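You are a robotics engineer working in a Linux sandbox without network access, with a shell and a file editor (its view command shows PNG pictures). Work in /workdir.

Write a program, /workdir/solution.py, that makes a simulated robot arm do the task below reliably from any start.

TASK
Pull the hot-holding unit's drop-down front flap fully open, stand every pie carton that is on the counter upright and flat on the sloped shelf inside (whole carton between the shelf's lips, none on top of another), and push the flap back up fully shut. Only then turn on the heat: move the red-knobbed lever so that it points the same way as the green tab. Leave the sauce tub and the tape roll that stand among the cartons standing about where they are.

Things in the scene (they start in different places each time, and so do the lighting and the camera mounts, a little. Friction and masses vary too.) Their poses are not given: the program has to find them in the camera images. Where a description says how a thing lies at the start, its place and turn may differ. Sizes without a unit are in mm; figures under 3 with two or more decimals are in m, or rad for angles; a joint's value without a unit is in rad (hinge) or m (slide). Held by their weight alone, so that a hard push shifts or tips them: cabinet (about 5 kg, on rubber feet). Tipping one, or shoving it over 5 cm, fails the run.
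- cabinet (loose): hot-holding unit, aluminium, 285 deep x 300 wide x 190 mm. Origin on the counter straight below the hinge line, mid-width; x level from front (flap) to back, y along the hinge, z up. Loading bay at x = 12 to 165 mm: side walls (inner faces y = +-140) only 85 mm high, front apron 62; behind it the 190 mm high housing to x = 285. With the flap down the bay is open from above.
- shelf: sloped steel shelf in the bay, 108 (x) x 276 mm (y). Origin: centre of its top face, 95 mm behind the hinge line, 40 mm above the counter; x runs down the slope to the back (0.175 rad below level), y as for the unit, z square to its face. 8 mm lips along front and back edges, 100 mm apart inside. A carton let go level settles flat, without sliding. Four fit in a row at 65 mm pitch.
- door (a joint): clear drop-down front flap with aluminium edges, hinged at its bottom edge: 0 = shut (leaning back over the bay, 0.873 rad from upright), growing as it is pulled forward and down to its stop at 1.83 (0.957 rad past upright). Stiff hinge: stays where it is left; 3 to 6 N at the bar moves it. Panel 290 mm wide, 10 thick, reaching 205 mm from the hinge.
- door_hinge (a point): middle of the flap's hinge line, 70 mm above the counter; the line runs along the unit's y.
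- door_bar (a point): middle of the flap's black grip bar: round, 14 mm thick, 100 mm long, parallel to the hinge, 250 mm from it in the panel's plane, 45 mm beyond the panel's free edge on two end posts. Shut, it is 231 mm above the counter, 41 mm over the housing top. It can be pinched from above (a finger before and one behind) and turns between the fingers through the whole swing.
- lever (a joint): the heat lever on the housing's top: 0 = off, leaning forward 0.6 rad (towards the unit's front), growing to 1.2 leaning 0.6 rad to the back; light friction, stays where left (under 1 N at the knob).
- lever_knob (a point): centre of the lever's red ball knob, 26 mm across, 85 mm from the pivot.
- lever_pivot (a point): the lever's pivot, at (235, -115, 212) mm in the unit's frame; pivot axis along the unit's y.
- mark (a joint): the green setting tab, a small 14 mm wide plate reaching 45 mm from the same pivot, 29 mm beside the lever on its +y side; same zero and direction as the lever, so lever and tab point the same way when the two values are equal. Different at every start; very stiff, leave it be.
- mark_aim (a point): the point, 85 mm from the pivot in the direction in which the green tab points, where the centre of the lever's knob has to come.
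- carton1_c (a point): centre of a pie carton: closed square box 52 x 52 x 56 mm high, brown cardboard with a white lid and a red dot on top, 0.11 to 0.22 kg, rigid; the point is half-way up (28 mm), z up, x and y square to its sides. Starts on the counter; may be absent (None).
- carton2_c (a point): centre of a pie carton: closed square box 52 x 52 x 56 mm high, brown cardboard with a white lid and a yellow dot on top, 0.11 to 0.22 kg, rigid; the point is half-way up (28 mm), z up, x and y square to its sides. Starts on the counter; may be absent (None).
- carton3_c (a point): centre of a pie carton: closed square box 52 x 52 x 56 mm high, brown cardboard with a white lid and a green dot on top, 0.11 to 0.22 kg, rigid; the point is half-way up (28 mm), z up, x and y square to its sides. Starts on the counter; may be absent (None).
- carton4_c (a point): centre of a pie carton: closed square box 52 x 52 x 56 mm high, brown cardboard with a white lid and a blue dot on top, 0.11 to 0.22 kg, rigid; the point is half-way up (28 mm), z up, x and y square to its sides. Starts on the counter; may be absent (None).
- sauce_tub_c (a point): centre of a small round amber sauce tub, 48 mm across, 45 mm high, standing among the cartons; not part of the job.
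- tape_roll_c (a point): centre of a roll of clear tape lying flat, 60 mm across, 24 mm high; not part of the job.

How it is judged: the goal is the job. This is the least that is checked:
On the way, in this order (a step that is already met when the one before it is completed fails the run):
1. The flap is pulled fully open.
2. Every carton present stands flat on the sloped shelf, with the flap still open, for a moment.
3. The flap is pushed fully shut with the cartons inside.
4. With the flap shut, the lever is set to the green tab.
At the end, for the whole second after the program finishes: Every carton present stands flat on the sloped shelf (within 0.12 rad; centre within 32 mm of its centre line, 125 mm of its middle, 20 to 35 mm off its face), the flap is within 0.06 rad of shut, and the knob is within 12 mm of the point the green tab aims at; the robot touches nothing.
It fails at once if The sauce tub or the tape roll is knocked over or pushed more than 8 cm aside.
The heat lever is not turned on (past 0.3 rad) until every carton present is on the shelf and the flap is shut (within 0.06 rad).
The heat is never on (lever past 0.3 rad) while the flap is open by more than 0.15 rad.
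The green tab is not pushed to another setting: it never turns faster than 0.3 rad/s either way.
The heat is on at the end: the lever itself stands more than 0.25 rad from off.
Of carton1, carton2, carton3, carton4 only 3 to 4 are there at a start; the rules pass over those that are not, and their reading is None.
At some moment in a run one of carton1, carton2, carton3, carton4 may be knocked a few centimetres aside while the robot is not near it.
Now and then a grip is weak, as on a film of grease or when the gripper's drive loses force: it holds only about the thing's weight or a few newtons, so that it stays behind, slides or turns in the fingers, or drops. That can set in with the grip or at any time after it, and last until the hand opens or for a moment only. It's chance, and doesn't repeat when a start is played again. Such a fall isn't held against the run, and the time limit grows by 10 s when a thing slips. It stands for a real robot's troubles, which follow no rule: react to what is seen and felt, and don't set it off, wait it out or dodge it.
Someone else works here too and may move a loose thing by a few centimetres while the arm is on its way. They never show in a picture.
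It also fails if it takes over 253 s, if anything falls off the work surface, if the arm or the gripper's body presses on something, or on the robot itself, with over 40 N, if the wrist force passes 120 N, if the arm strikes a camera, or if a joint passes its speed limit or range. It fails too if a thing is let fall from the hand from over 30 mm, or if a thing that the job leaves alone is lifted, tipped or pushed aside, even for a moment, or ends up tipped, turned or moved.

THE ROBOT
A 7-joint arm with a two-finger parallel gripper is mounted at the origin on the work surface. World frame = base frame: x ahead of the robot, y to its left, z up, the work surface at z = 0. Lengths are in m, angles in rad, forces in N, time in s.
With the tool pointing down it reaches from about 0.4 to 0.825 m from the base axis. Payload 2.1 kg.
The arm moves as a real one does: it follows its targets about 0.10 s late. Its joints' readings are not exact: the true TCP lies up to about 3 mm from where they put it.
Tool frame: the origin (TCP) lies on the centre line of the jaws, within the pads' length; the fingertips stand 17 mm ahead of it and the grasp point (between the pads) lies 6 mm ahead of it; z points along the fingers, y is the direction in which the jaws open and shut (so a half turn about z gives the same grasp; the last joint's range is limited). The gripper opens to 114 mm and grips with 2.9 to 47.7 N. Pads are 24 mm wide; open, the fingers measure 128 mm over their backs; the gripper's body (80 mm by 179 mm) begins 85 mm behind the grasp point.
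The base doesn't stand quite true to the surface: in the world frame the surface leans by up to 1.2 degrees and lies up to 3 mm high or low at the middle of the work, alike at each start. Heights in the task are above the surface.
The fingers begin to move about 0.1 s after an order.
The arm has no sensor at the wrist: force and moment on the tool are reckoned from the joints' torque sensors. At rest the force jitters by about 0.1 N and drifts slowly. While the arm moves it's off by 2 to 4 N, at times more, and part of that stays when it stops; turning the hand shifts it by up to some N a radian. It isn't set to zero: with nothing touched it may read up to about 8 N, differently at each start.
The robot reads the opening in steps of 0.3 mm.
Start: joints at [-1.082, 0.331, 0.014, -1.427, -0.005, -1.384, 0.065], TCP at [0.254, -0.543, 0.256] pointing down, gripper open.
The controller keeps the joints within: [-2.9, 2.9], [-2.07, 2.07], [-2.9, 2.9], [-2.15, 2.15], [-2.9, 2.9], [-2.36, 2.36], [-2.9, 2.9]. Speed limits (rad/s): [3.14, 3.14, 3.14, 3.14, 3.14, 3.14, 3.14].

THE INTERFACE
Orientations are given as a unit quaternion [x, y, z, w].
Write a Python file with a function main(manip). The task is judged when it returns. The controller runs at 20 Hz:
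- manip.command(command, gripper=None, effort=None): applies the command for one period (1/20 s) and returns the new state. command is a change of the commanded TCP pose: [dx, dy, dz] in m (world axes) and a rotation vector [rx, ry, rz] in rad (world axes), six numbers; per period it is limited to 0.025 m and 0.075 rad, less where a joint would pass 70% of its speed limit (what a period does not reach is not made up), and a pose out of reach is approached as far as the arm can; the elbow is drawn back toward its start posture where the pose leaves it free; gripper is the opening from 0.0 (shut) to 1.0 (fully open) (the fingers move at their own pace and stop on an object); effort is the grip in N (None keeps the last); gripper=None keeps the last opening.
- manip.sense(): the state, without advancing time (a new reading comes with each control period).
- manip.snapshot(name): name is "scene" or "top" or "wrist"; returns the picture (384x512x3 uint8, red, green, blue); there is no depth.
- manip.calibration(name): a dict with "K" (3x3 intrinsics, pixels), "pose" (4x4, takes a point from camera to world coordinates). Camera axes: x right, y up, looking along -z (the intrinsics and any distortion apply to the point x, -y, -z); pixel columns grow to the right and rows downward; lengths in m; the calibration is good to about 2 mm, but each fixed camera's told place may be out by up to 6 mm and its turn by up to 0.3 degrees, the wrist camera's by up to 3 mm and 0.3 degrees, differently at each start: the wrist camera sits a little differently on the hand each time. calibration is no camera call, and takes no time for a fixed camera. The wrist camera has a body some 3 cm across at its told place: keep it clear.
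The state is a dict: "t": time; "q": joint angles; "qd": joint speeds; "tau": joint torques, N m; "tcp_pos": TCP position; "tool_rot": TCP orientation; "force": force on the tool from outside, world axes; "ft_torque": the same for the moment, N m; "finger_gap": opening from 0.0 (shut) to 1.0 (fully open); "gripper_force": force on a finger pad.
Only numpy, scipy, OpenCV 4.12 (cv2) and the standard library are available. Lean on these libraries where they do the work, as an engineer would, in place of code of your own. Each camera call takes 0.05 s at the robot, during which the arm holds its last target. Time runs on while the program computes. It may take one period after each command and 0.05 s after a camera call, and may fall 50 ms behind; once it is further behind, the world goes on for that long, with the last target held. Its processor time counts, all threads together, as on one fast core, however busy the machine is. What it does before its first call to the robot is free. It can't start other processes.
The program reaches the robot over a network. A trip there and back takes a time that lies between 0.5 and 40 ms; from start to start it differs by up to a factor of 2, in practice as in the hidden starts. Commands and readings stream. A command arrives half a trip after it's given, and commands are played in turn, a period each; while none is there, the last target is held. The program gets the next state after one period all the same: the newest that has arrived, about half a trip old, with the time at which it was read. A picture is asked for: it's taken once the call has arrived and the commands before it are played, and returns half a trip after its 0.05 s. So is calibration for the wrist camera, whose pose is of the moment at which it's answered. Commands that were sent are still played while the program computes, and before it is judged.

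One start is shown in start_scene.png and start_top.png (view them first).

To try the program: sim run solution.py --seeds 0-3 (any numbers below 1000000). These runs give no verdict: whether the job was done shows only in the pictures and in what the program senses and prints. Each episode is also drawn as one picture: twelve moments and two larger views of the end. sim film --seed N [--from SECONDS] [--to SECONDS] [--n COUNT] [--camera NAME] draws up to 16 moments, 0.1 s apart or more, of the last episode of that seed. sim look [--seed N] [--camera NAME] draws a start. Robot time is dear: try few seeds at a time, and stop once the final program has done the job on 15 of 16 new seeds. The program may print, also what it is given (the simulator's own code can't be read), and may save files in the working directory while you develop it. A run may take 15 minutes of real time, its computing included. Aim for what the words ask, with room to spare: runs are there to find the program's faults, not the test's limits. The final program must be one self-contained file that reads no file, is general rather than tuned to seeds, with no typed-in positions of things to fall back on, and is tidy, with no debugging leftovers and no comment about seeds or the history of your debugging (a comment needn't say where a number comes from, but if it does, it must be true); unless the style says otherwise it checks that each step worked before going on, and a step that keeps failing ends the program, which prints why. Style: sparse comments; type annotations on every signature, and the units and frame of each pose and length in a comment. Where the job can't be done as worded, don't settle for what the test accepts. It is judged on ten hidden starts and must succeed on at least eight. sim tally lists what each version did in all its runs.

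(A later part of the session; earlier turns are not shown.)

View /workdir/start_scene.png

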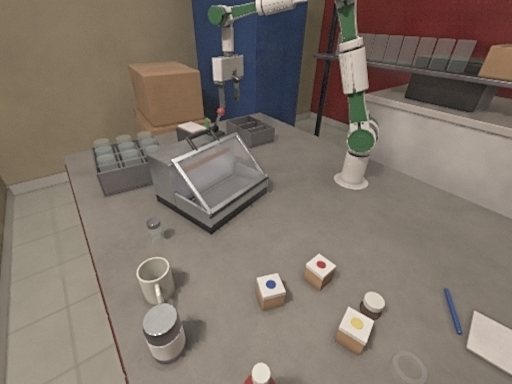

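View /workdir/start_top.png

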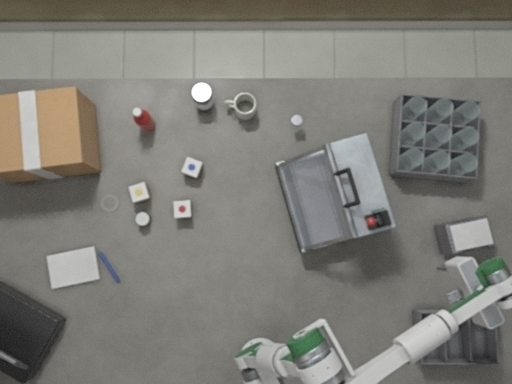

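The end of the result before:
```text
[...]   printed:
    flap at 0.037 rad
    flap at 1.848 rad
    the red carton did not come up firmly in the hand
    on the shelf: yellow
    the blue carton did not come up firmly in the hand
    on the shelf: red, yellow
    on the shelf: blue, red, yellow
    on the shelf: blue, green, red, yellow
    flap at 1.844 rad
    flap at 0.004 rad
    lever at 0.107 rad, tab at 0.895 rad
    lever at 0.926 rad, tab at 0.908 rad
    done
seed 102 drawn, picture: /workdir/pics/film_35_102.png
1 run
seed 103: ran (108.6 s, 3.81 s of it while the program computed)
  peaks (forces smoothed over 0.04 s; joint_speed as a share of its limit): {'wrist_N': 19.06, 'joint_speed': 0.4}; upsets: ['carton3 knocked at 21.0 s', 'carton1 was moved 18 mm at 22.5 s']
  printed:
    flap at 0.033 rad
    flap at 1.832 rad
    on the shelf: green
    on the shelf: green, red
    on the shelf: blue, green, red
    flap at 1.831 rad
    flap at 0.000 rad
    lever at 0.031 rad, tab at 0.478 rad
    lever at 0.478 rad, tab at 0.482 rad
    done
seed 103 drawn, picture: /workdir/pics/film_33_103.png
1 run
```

```bash
cd /workdir && cat > dev/ends.py <<'E'
import sys,glob,os,cv2,numpy as np
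rows=[]
for s in sys.argv[1:]:
    im=cv2.imread(max(glob.glob(f'/workdir/pics/film_*_{s}.png'),key=os.path.getmtime))
    r=np.hstack([np.vstack([im[:225,:300],im[450:675,900:]]),im[675:1125]]);cv2.putText(r,s,(310,50),0,1,(0,255,255),2);rows.append(r)
cv2.imwrite('/workdir/dev/a.png',np.vstack(rows))
E
python3 dev/ends.py 100 101 102 103
```

View /workdir/dev/a.png

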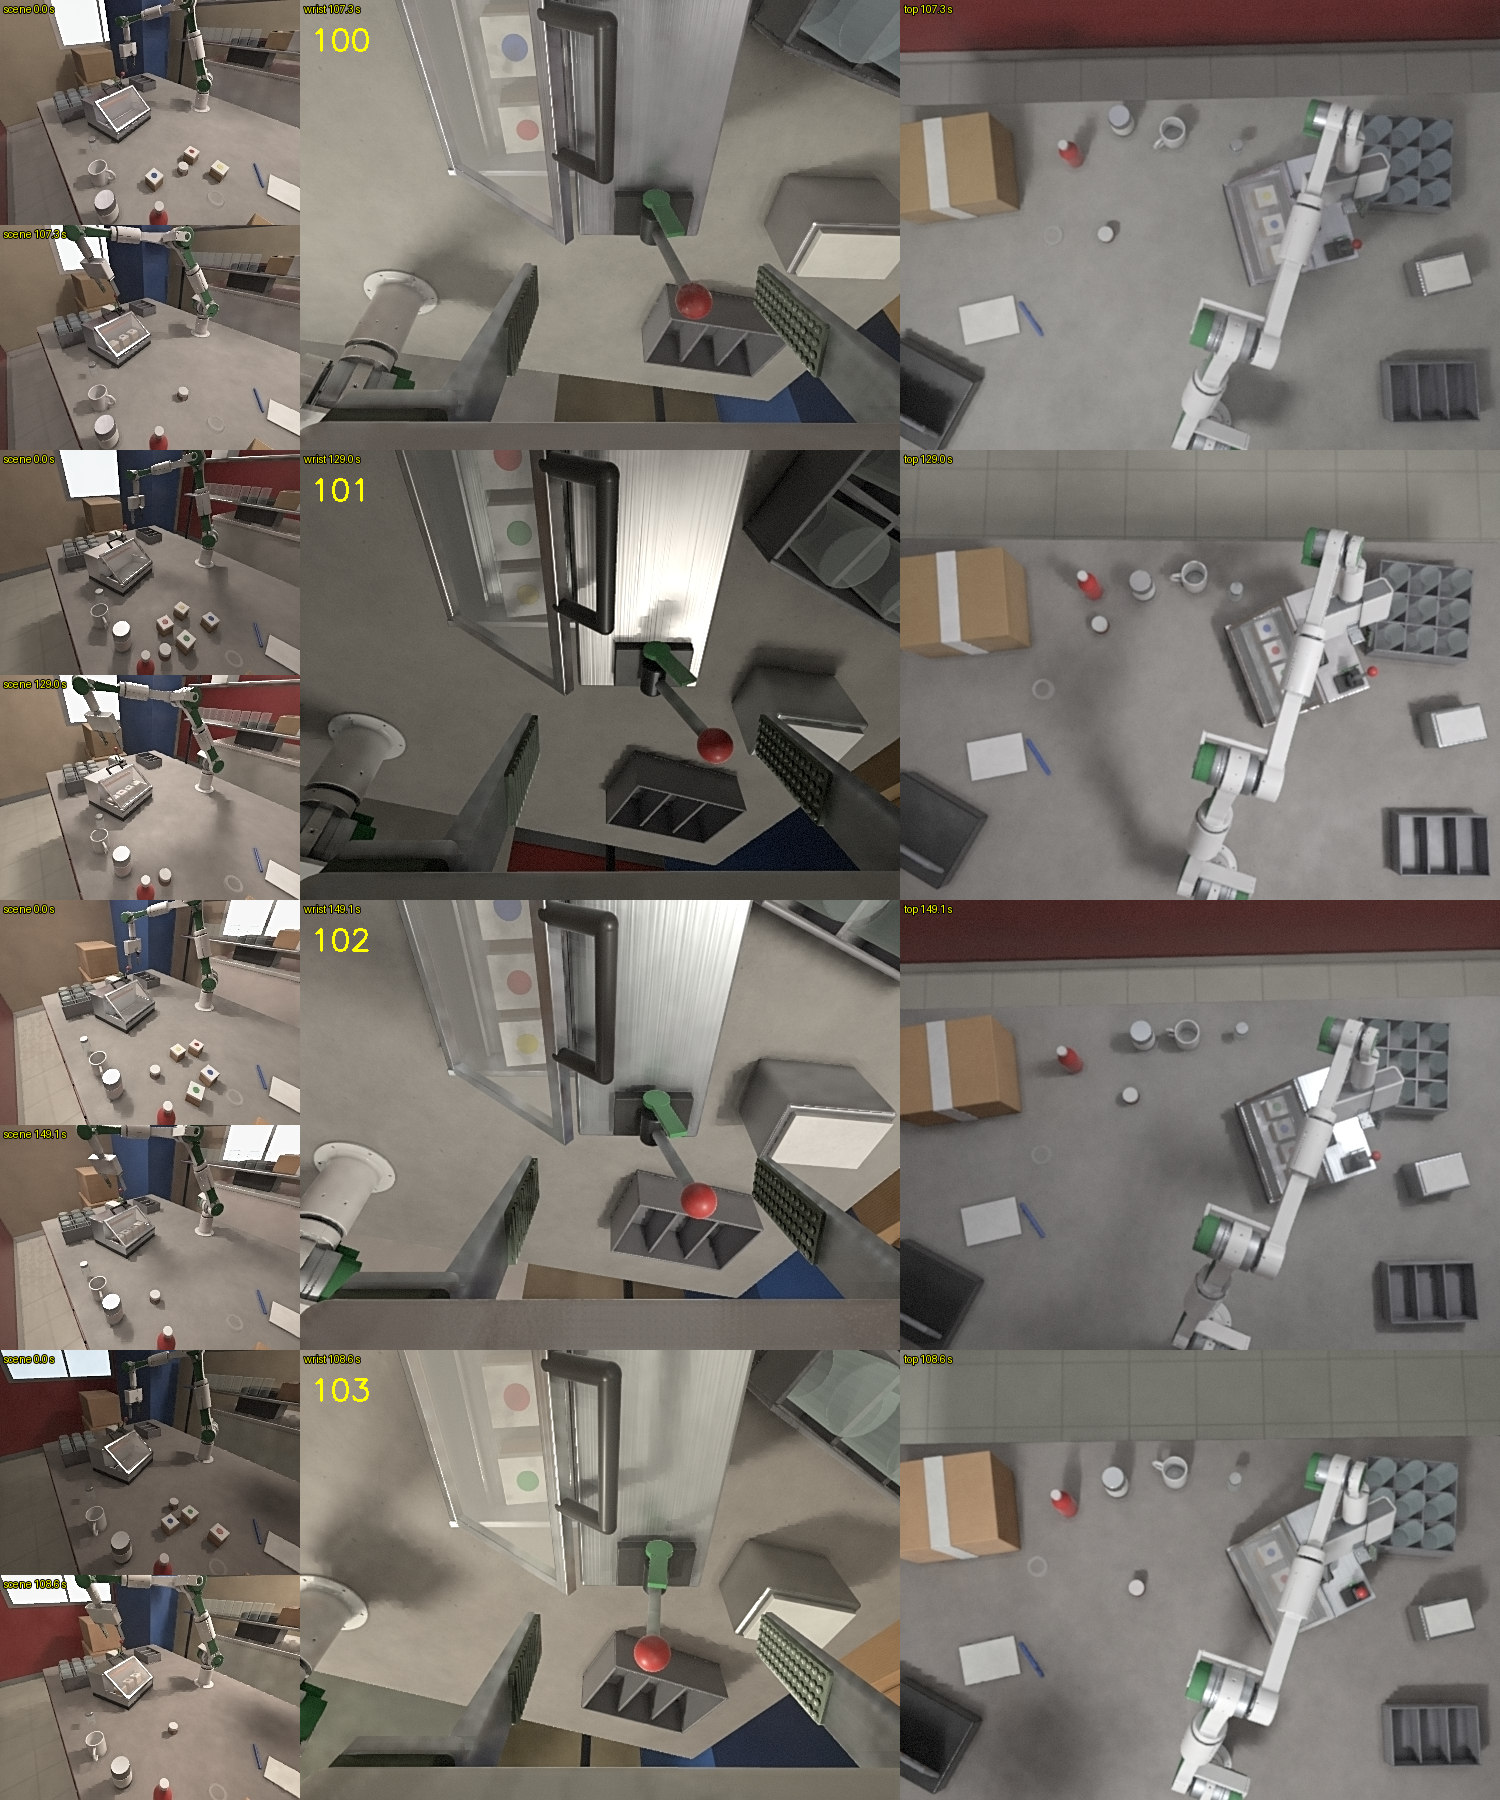

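```bash
cd /workdir; for s in 104 105 106 107; do sim run solution.py --seeds $s > dev/f_$s.txt & done; wait; cat dev/f_10[4-7].txt | grep -v '^1 run'; python3 dev/ends.py 104 105 106 107; sim film --seed 102 --from 22 --to 31 --n 12 --camera wrist
```

```text
seed 104: ran (163.67 s, 5.4 s of it while the program computed)
  peaks (forces smoothed over 0.04 s; joint_speed as a share of its limit): {'wrist_N': 20.45, 'joint_speed': 0.42}; upsets: ['carton1 knocked at 38.4 s']
  printed:
    flap at 0.047 rad
    flap at 1.842 rad
    on the shelf: red
    pushing the cartons on the shelf together
    on the shelf: red
    on the shelf: red, yellow
    the green carton did not come up firmly in the hand
    on the shelf: blue, red, yellow
    the green carton did not come up firmly in the hand
    on the shelf: blue, green, red, yellow
    flap at 1.847 rad
    flap at 0.000 rad
    lever at 0.029 rad, tab at 0.777 rad
    lever at 0.808 rad, tab at 0.790 rad
    done
seed 104 drawn, picture: /workdir/pics/film_40_104.png
seed 105: ran (108.29 s, 3.8 s of it while the program computed)
  peaks (forces smoothed over 0.04 s; joint_speed as a share of its limit): {'wrist_N': 20.15, 'joint_speed': 0.41}; upsets: ['carton3 knocked at 27.1 s', 'cabinet was moved 29 mm at 30.2 s']
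  printed:
    flap at 0.057 rad
    flap at 1.835 rad
    on the shelf: blue
    on the shelf: blue, green
    on the shelf: blue, green, yellow
    flap at 1.834 rad
    flap at 0.000 rad
    lever at 0.089 rad, tab at 0.965 rad
    lever at 0.972 rad, tab at 0.961 rad
    done
seed 105 drawn, picture: /workdir/pics/film_39_105.png
seed 106: ran (110.82 s, 4.27 s of it while the program computed)
  peaks (forces smoothed over 0.04 s; joint_speed as a share of its limit): {'wrist_N': 19.26, 'joint_speed': 0.4}; upsets: ['carton1 knocked at 40.6 s']
  printed:
    flap at 0.063 rad
    flap at 1.833 rad
    on the shelf: yellow
    the red carton is not where it was
    on the shelf: blue, yellow
    on the shelf: blue, red, yellow
    flap at 1.830 rad
    flap at 0.002 rad
    lever at 0.101 rad, tab at 0.704 rad
    lever at 0.706 rad, tab at 0.703 rad
    done
seed 106 drawn, picture: /workdir/pics/film_38_106.png
seed 107: ran (113.17 s, 3.97 s of it while the program computed)
  peaks (forces smoothed over 0.04 s; joint_speed as a share of its limit): {'wrist_N': 20.63, 'joint_speed': 0.47}; upsets: ['carton3 knocked at 48.1 s']
  printed:
    flap at 0.025 rad
    flap at 1.835 rad
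    on the shelf: blue
    on the shelf: blue, red
    on the shelf: blue, green, red
    flap at 1.835 rad
    flap at 0.002 rad
    lever at 0.075 rad, tab at 0.696 rad
    lever at 0.704 rad, tab at 0.686 rad
    done
seed 107 drawn, picture: /workdir/pics/film_37_107.png
picture: /workdir/pics/part_0_102.png
```

View /workdir/dev/a.png

View /workdir/pics/part_0_102.png

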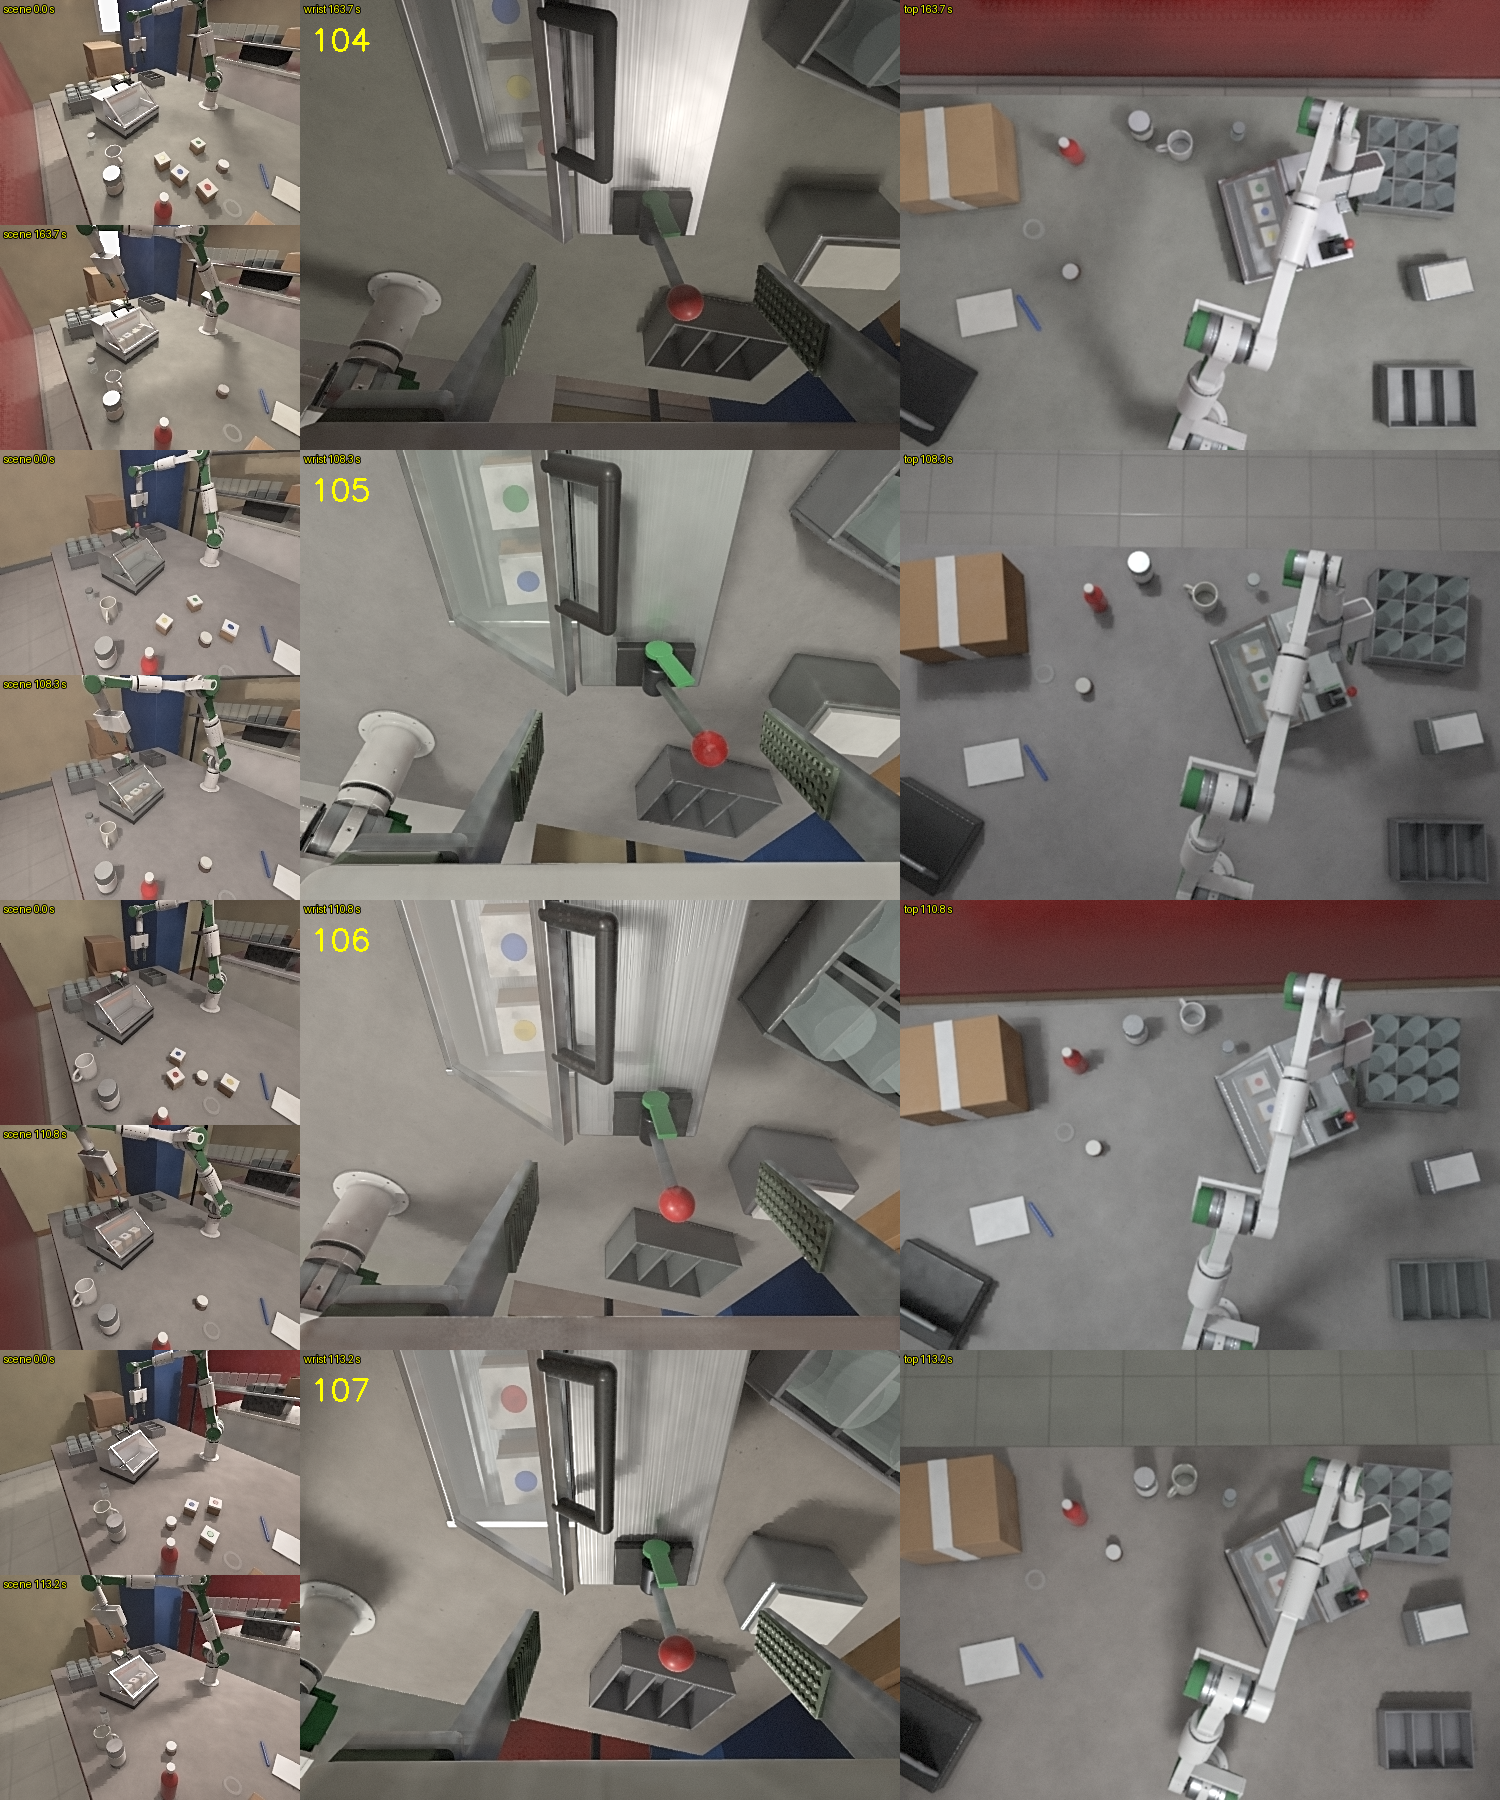

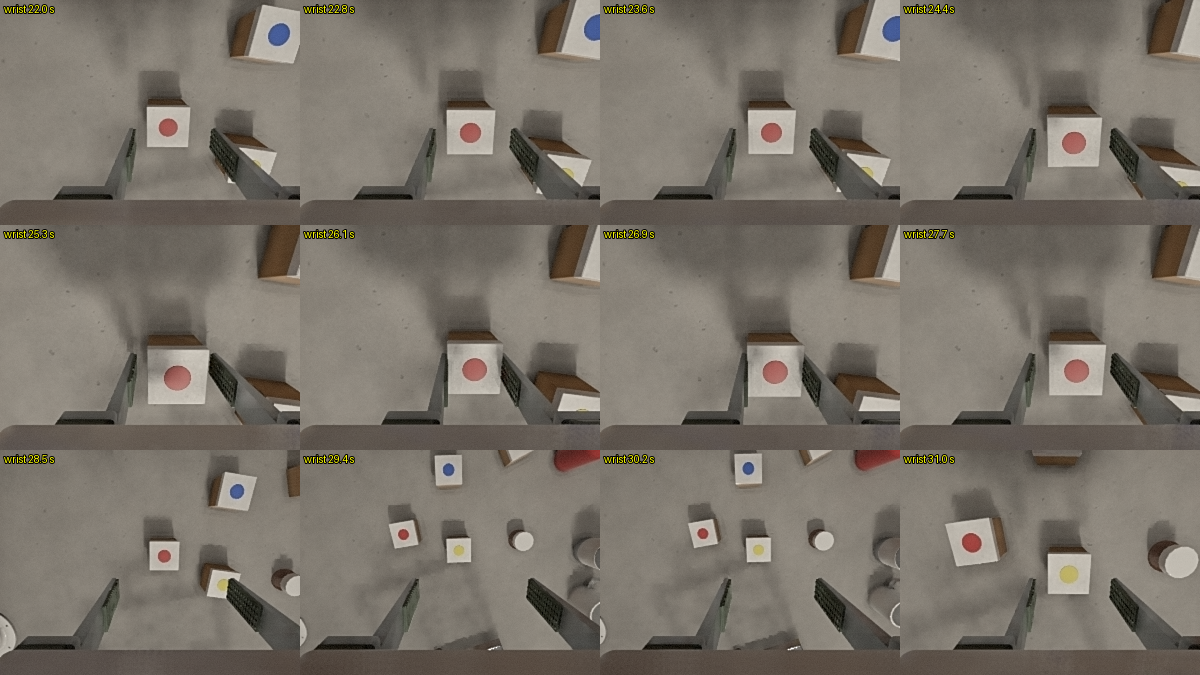

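```bash
cd /workdir; for s in 108 109 110 111; do sim run solution.py --seeds $s > dev/f_$s.txt & done; wait; cat dev/f_10[89].txt dev/f_11[01].txt | grep -v '^1 run'; python3 dev/ends.py 108 109 110 111; sim film --seed 104 --from 37 --to 137 --n 16 --camera wrist
```

```text
seed 108: ran (146.05 s, 4.9 s of it while the program computed)
  peaks (forces smoothed over 0.04 s; joint_speed as a share of its limit): {'wrist_N': 18.4, 'joint_speed': 0.45}; upsets: ['carton1 was moved 27 mm at 12.9 s', 'carton2 knocked at 58.1 s']
  printed:
    flap at 0.010 rad
    flap at 1.836 rad
    on the shelf: red
    on the shelf: red, yellow
    on the shelf: green, red, yellow
    pushing the cartons on the shelf together
    on the shelf: green, red, yellow
    on the shelf: blue, green, red, yellow
    flap at 1.833 rad
    flap at -0.003 rad
    lever at 0.148 rad, tab at 0.733 rad
    lever at 0.743 rad, tab at 0.731 rad
    done
seed 108 drawn, picture: /workdir/pics/film_44_108.png
seed 109: ran (114.94 s, 4.09 s of it while the program computed)
  peaks (forces smoothed over 0.04 s; joint_speed as a share of its limit): {'wrist_N': 23.14, 'joint_speed': 0.48}
  printed:
    flap at 0.013 rad
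    flap at 1.840 rad
    on the shelf: green
    on the shelf: blue, green
    on the shelf: blue, green, yellow
    flap at 1.837 rad
    flap at -0.001 rad
    lever at 0.055 rad, tab at 0.929 rad
    lever at 0.944 rad, tab at 0.930 rad
    done
seed 109 drawn, picture: /workdir/pics/film_41_109.png
seed 110: ran (122.71 s, 4.35 s of it while the program computed)
  peaks (forces smoothed over 0.04 s; joint_speed as a share of its limit): {'wrist_N': 21.13, 'joint_speed': 0.4}; upsets: ['carton2 knocked at 50.5 s']
  printed:
    flap at 0.099 rad
    flap at 1.849 rad
    on the shelf: green
    the red carton did not come up firmly in the hand
    the yellow carton is not where it was
    on the shelf: green, yellow
    on the shelf: green, red, yellow
    flap at 1.847 rad
    flap at 0.003 rad
    lever at 0.116 rad, tab at 0.980 rad
    lever at 1.003 rad, tab at 0.986 rad
    done
seed 110 drawn, picture: /workdir/pics/film_43_110.png
seed 111: ran (108.21 s, 3.96 s of it while the program computed)
  peaks (forces smoothed over 0.04 s; joint_speed as a share of its limit): {'wrist_N': 20.99, 'joint_speed': 0.4}; upsets: ['carton1 knocked at 11.6 s']
  printed:
    flap at 0.019 rad
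    flap at 1.833 rad
    on the shelf: yellow
    on the shelf: green, yellow
    on the shelf: green, red, yellow
    flap at 1.830 rad
    flap at -0.001 rad
    lever at 0.134 rad, tab at 0.995 rad
    lever at 1.016 rad, tab at 1.001 rad
    done
seed 111 drawn, picture: /workdir/pics/film_42_111.png
picture: /workdir/pics/part_1_104.png
```

View /workdir/dev/a.png

View /workdir/pics/part_1_104.png

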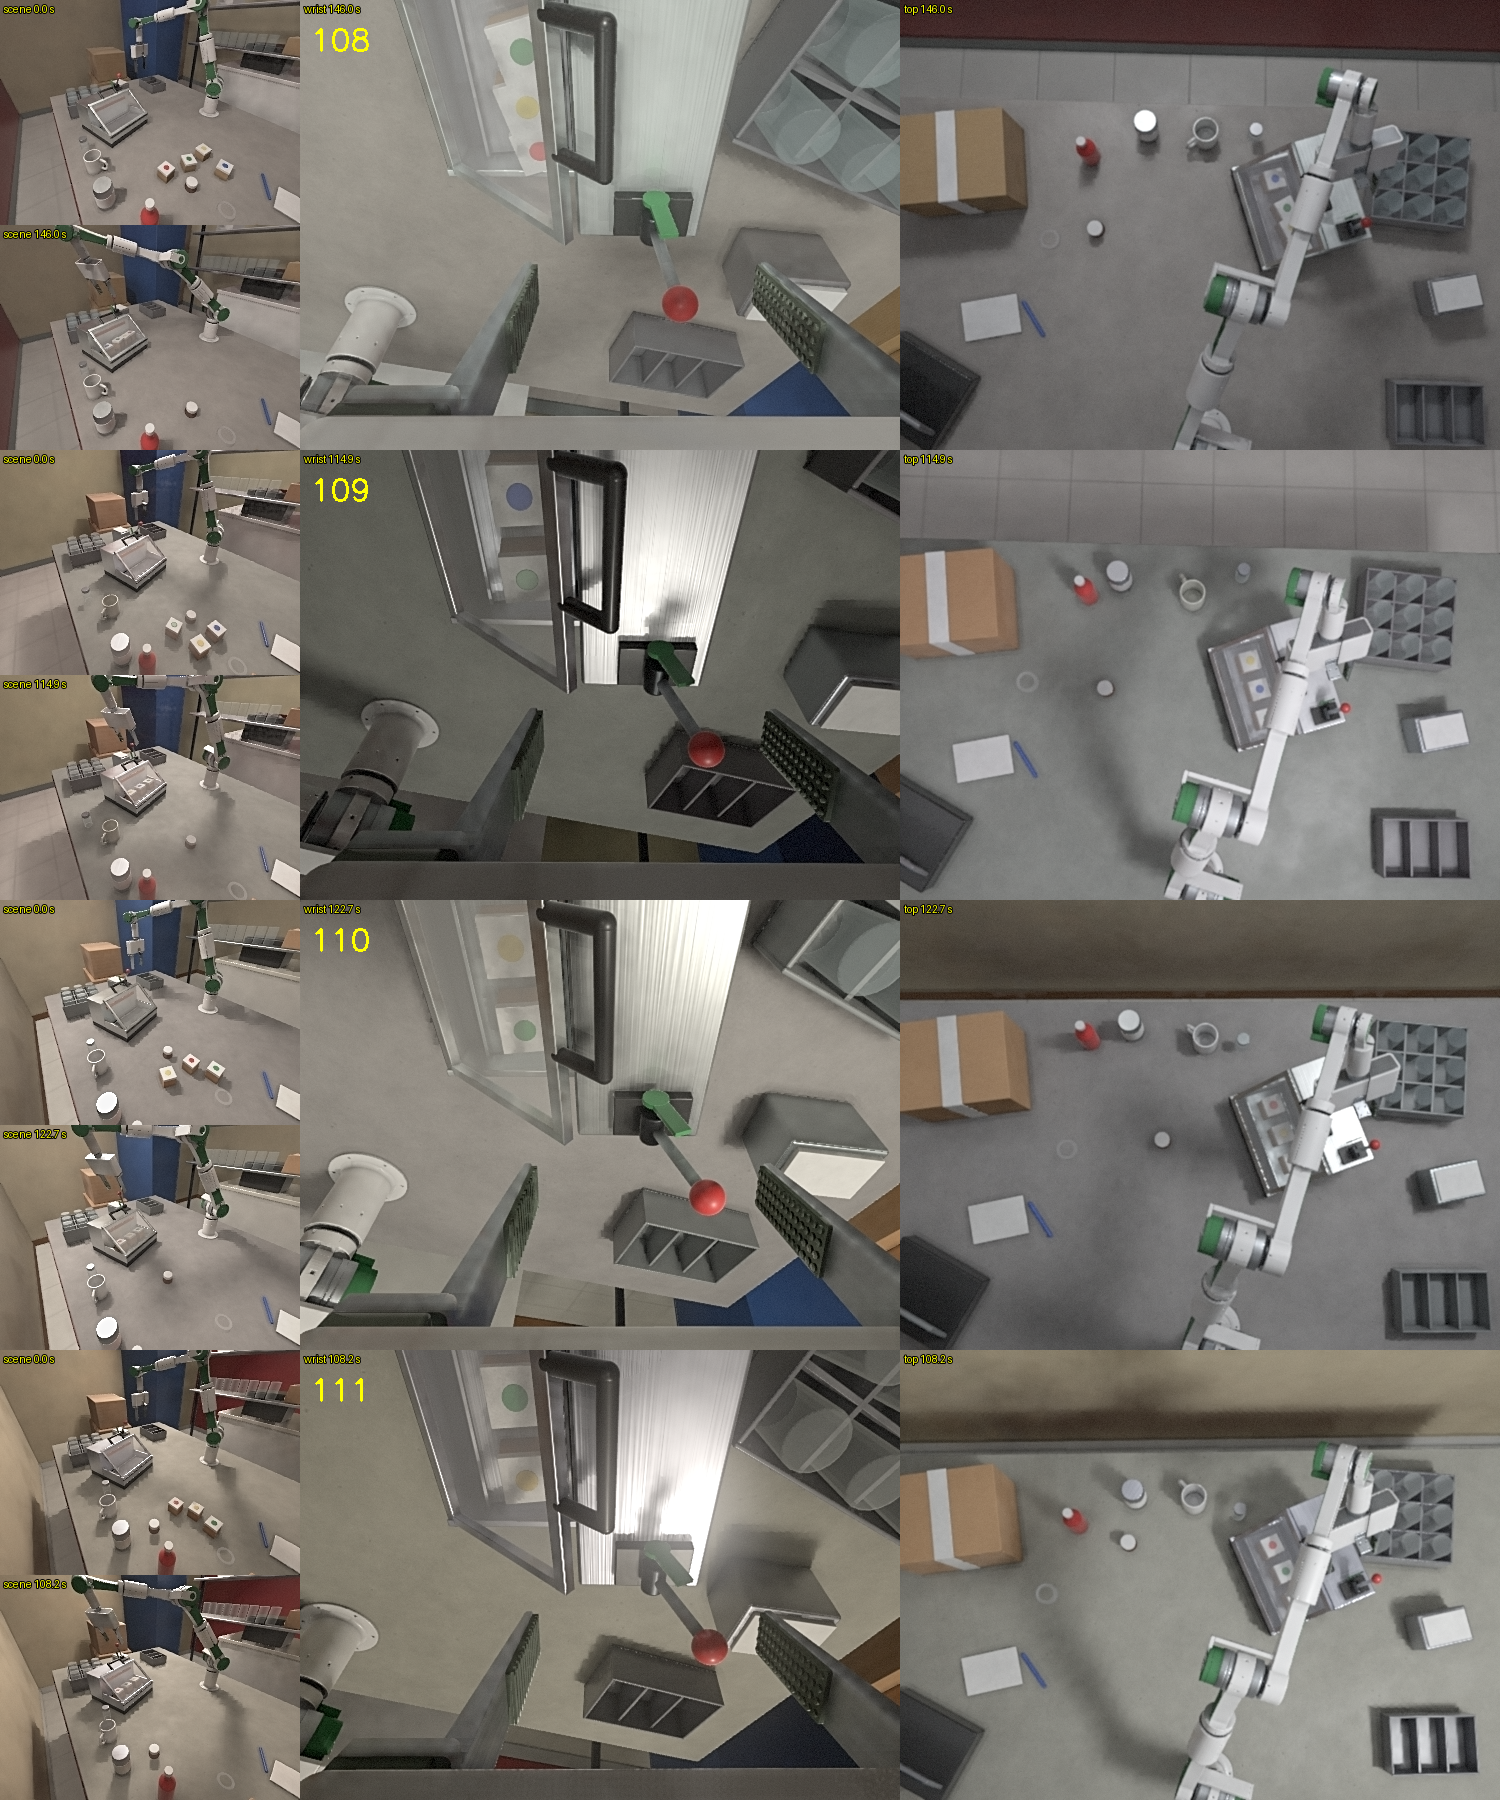

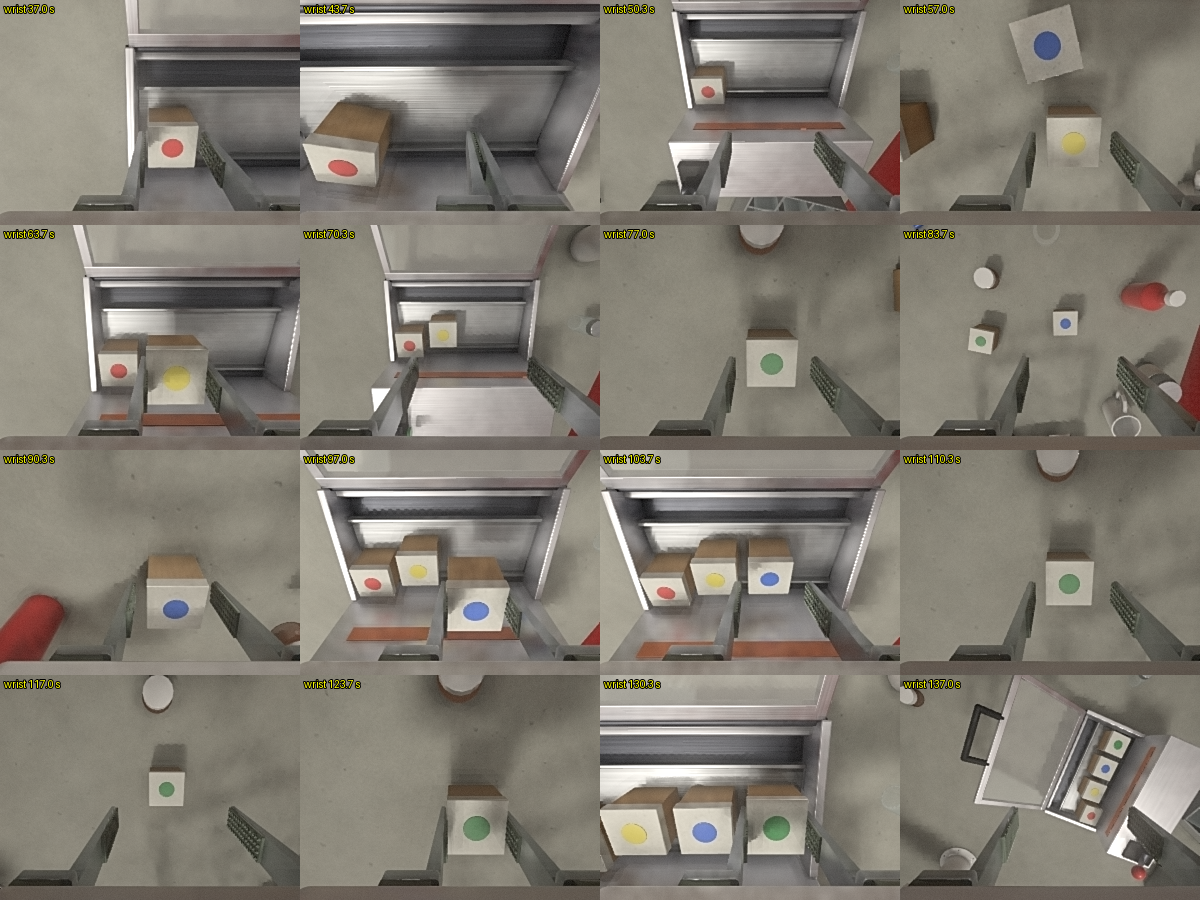

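```bash
cd /workdir; for s in 112 113 114 115; do sim run solution.py --seeds $s > dev/f_$s.txt & done; wait; cat dev/f_11[2-5].txt | grep -v '^1 run'; python3 dev/ends.py 112 113 114 115; sim film --seed 108 --from 111 --to 121 --n 8 --camera wrist; sim tally | tail -5
```

```text
seed 112: ran (128.83 s, 4.55 s of it while the program computed)
  peaks (forces smoothed over 0.04 s; joint_speed as a share of its limit): {'wrist_N': 20.55, 'joint_speed': 0.4}; upsets: ['carton1 knocked at 49.0 s']
  printed:
    flap at 0.071 rad
    flap at 1.833 rad
    on the shelf: blue
    on the shelf: blue, yellow
    on the shelf: blue, green, yellow
    on the shelf: blue, green, red, yellow
    flap at 1.831 rad
    flap at 0.000 rad
    lever at 0.068 rad, tab at 0.835 rad
    lever at 0.853 rad, tab at 0.827 rad
    done
seed 112 drawn, picture: /workdir/pics/film_48_112.png
seed 113: ran (107.79 s, 3.8 s of it while the program computed)
  peaks (forces smoothed over 0.04 s; joint_speed as a share of its limit): {'wrist_N': 21.06, 'joint_speed': 0.41}
  printed:
    flap at 0.031 rad
    flap at 1.835 rad
    on the shelf: green
    on the shelf: green, yellow
    on the shelf: blue, green, yellow
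    flap at 1.836 rad
    flap at -0.000 rad
    lever at 0.081 rad, tab at 0.480 rad
    lever at 0.493 rad, tab at 0.483 rad
    done
seed 113 drawn, picture: /workdir/pics/film_46_113.png
seed 114: ran (129.37 s, 5.01 s of it while the program computed)
  peaks (forces smoothed over 0.04 s; joint_speed as a share of its limit): {'wrist_N': 23.09, 'joint_speed': 0.39}; upsets: ['carton1 knocked at 8.0 s']
  printed:
    flap at 0.050 rad
    flap at 1.836 rad
    on the shelf: green
    on the shelf: green, yellow
    on the shelf: green, red, yellow
    on the shelf: blue, green, red, yellow
    flap at 1.834 rad
    flap at 0.005 rad
    lever at 0.055 rad, tab at 0.647 rad
    lever at 0.663 rad, tab at 0.651 rad
    done
seed 114 drawn, picture: /workdir/pics/film_45_114.png
seed 115: ran (127.52 s, 4.77 s of it while the program computed)
  peaks (forces smoothed over 0.04 s; joint_speed as a share of its limit): {'wrist_N': 22.3, 'joint_speed': 0.39}; upsets: ['carton1 knocked at 30.7 s']
  printed:
    flap at 0.081 rad
    flap at 1.828 rad
    on the shelf: green
    on the shelf: blue, green
    on the shelf: blue, green, yellow
    on the shelf: blue, green, red, yellow
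    flap at 1.826 rad
    flap at -0.003 rad
    lever at 0.126 rad, tab at 0.885 rad
    lever at 0.896 rad, tab at 0.882 rad
    done
seed 115 drawn, picture: /workdir/pics/film_47_115.png
picture: /workdir/pics/part_2_108.png
version 23, dev/inj_2.py: 1 runs, on seeds 16; peak wrist force 21 N, highest fall 148 mm, largest shift of a thing to be left alone 0 mm
version 24, dev/inj_3.py: 1 runs, on seeds 17; peak wrist force 19 N, highest fall 84 mm, largest shift of a thing to be left alone 0 mm
version 25, dev/inj_4.py: 1 runs, on seeds 18; peak wrist force 20 N, highest fall 54 mm, largest shift of a thing to be left alone 0 mm
version 26, dev/inj_1.py: 1 runs, on seeds 15; peak wrist force 19 N, highest fall 95 mm, largest shift of a thing to be left alone 0 mm
version 27, solution.py as it stands: 16 runs, on seeds 100-115; peak wrist force 23 N, highest fall 1 mm, largest shift of a thing to be left alone 0 mm
```

View /workdir/dev/a.png

View /workdir/pics/part_2_108.png

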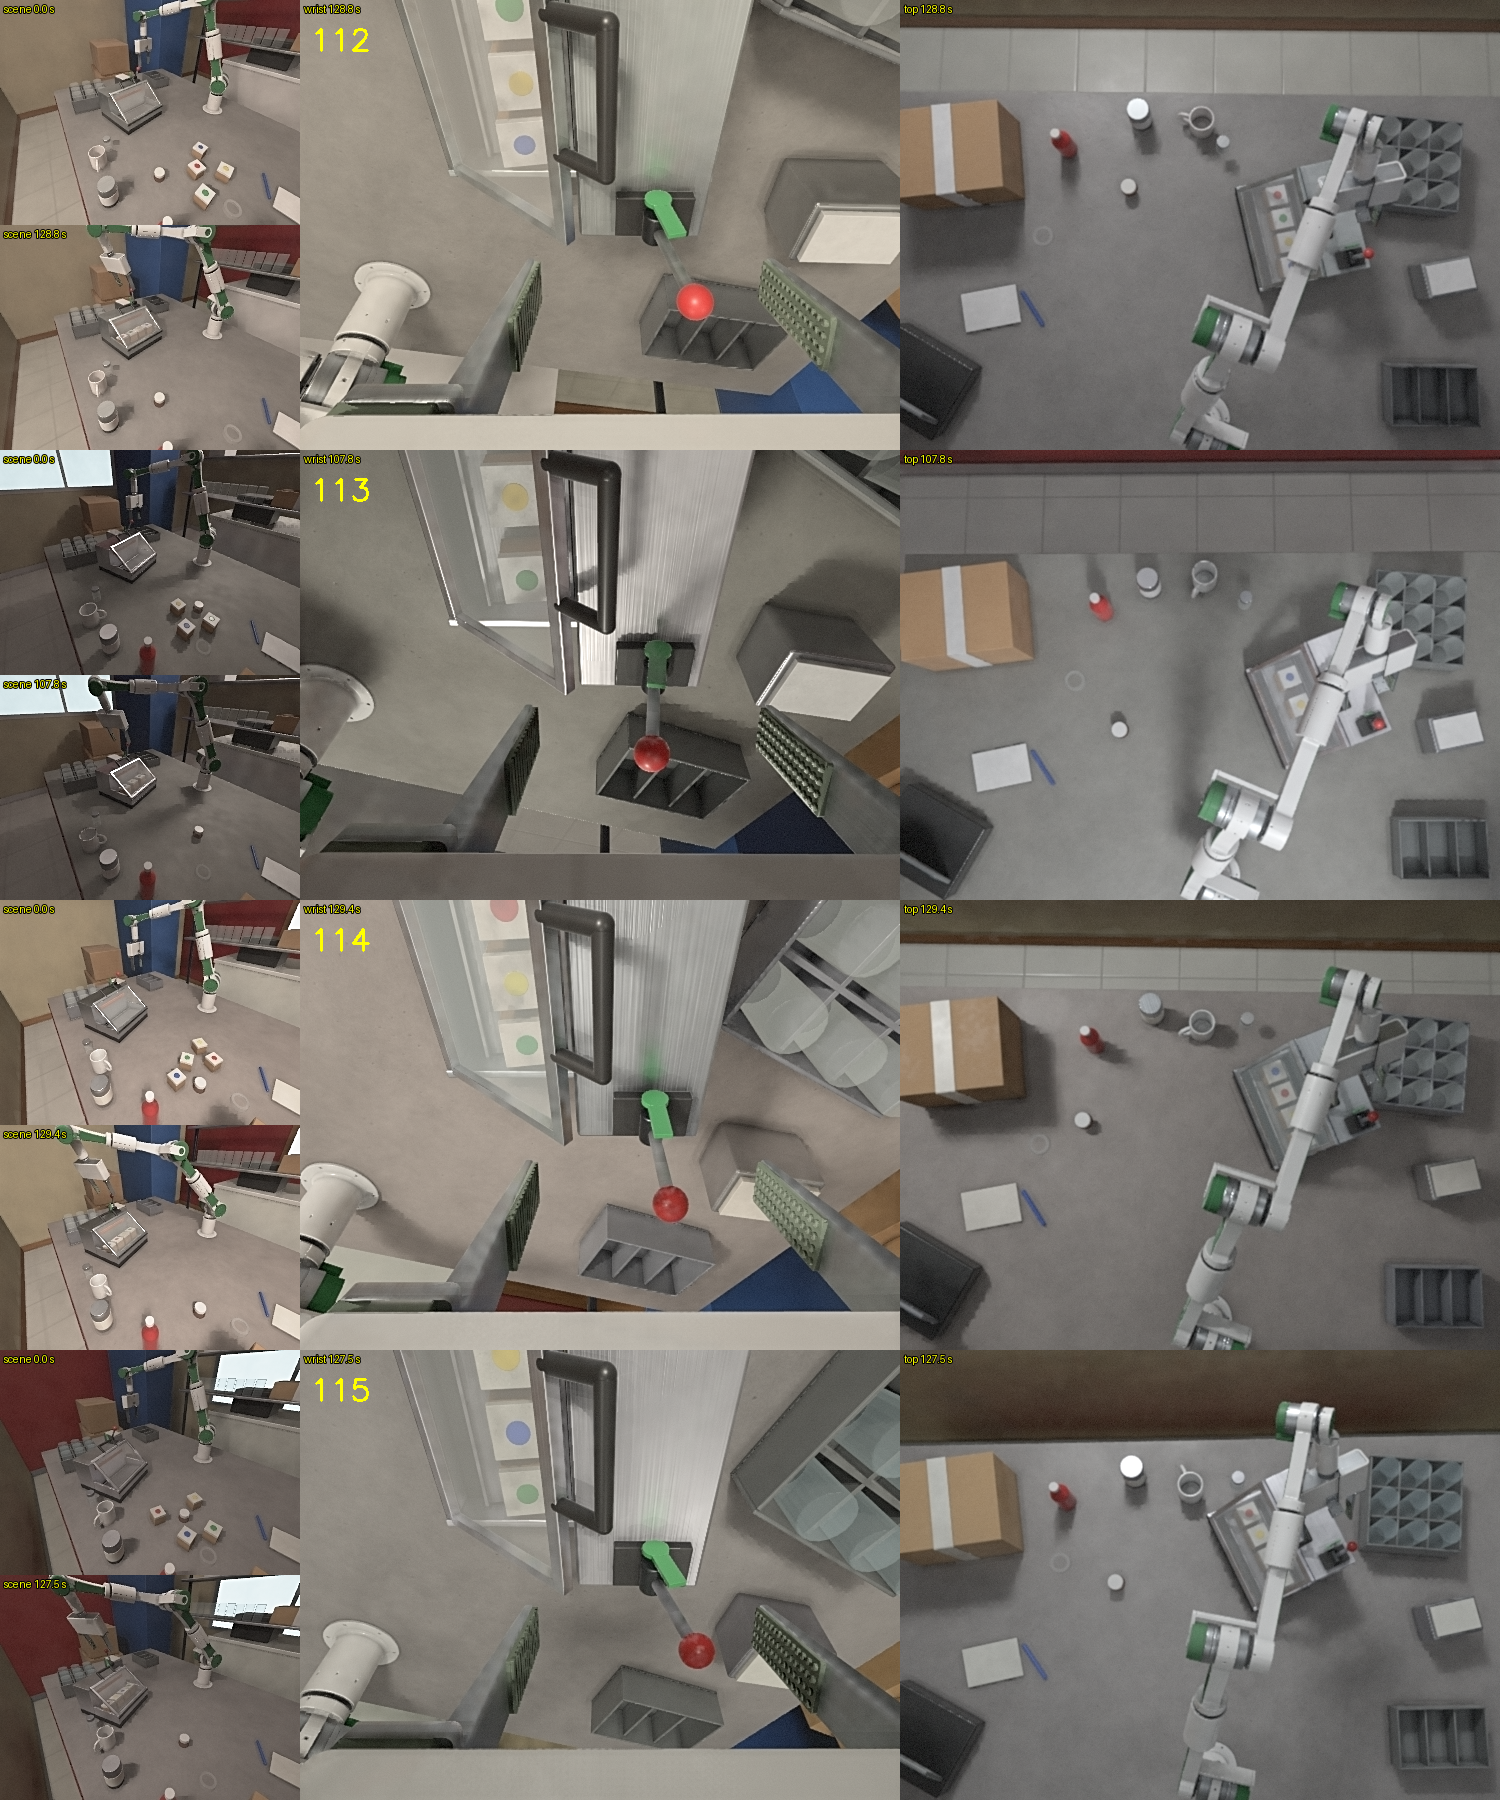

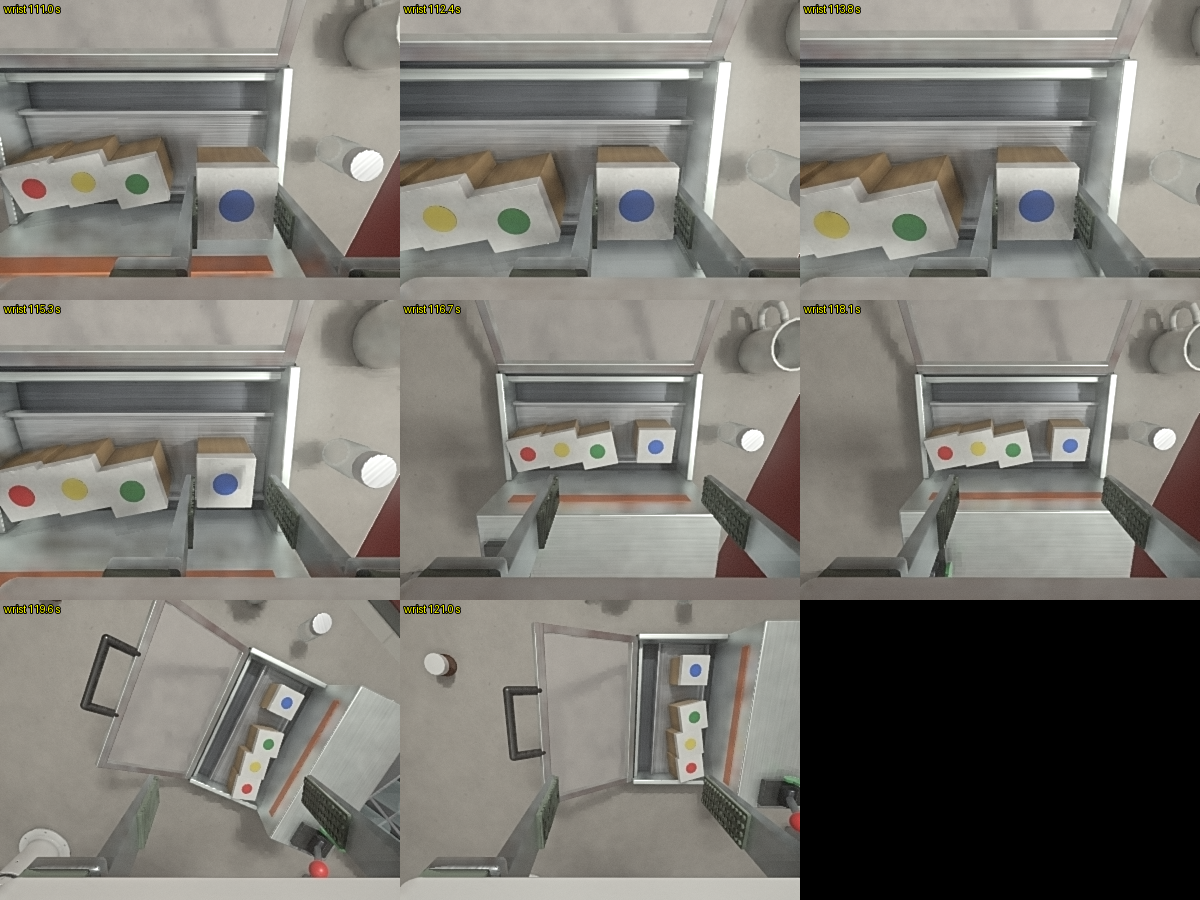

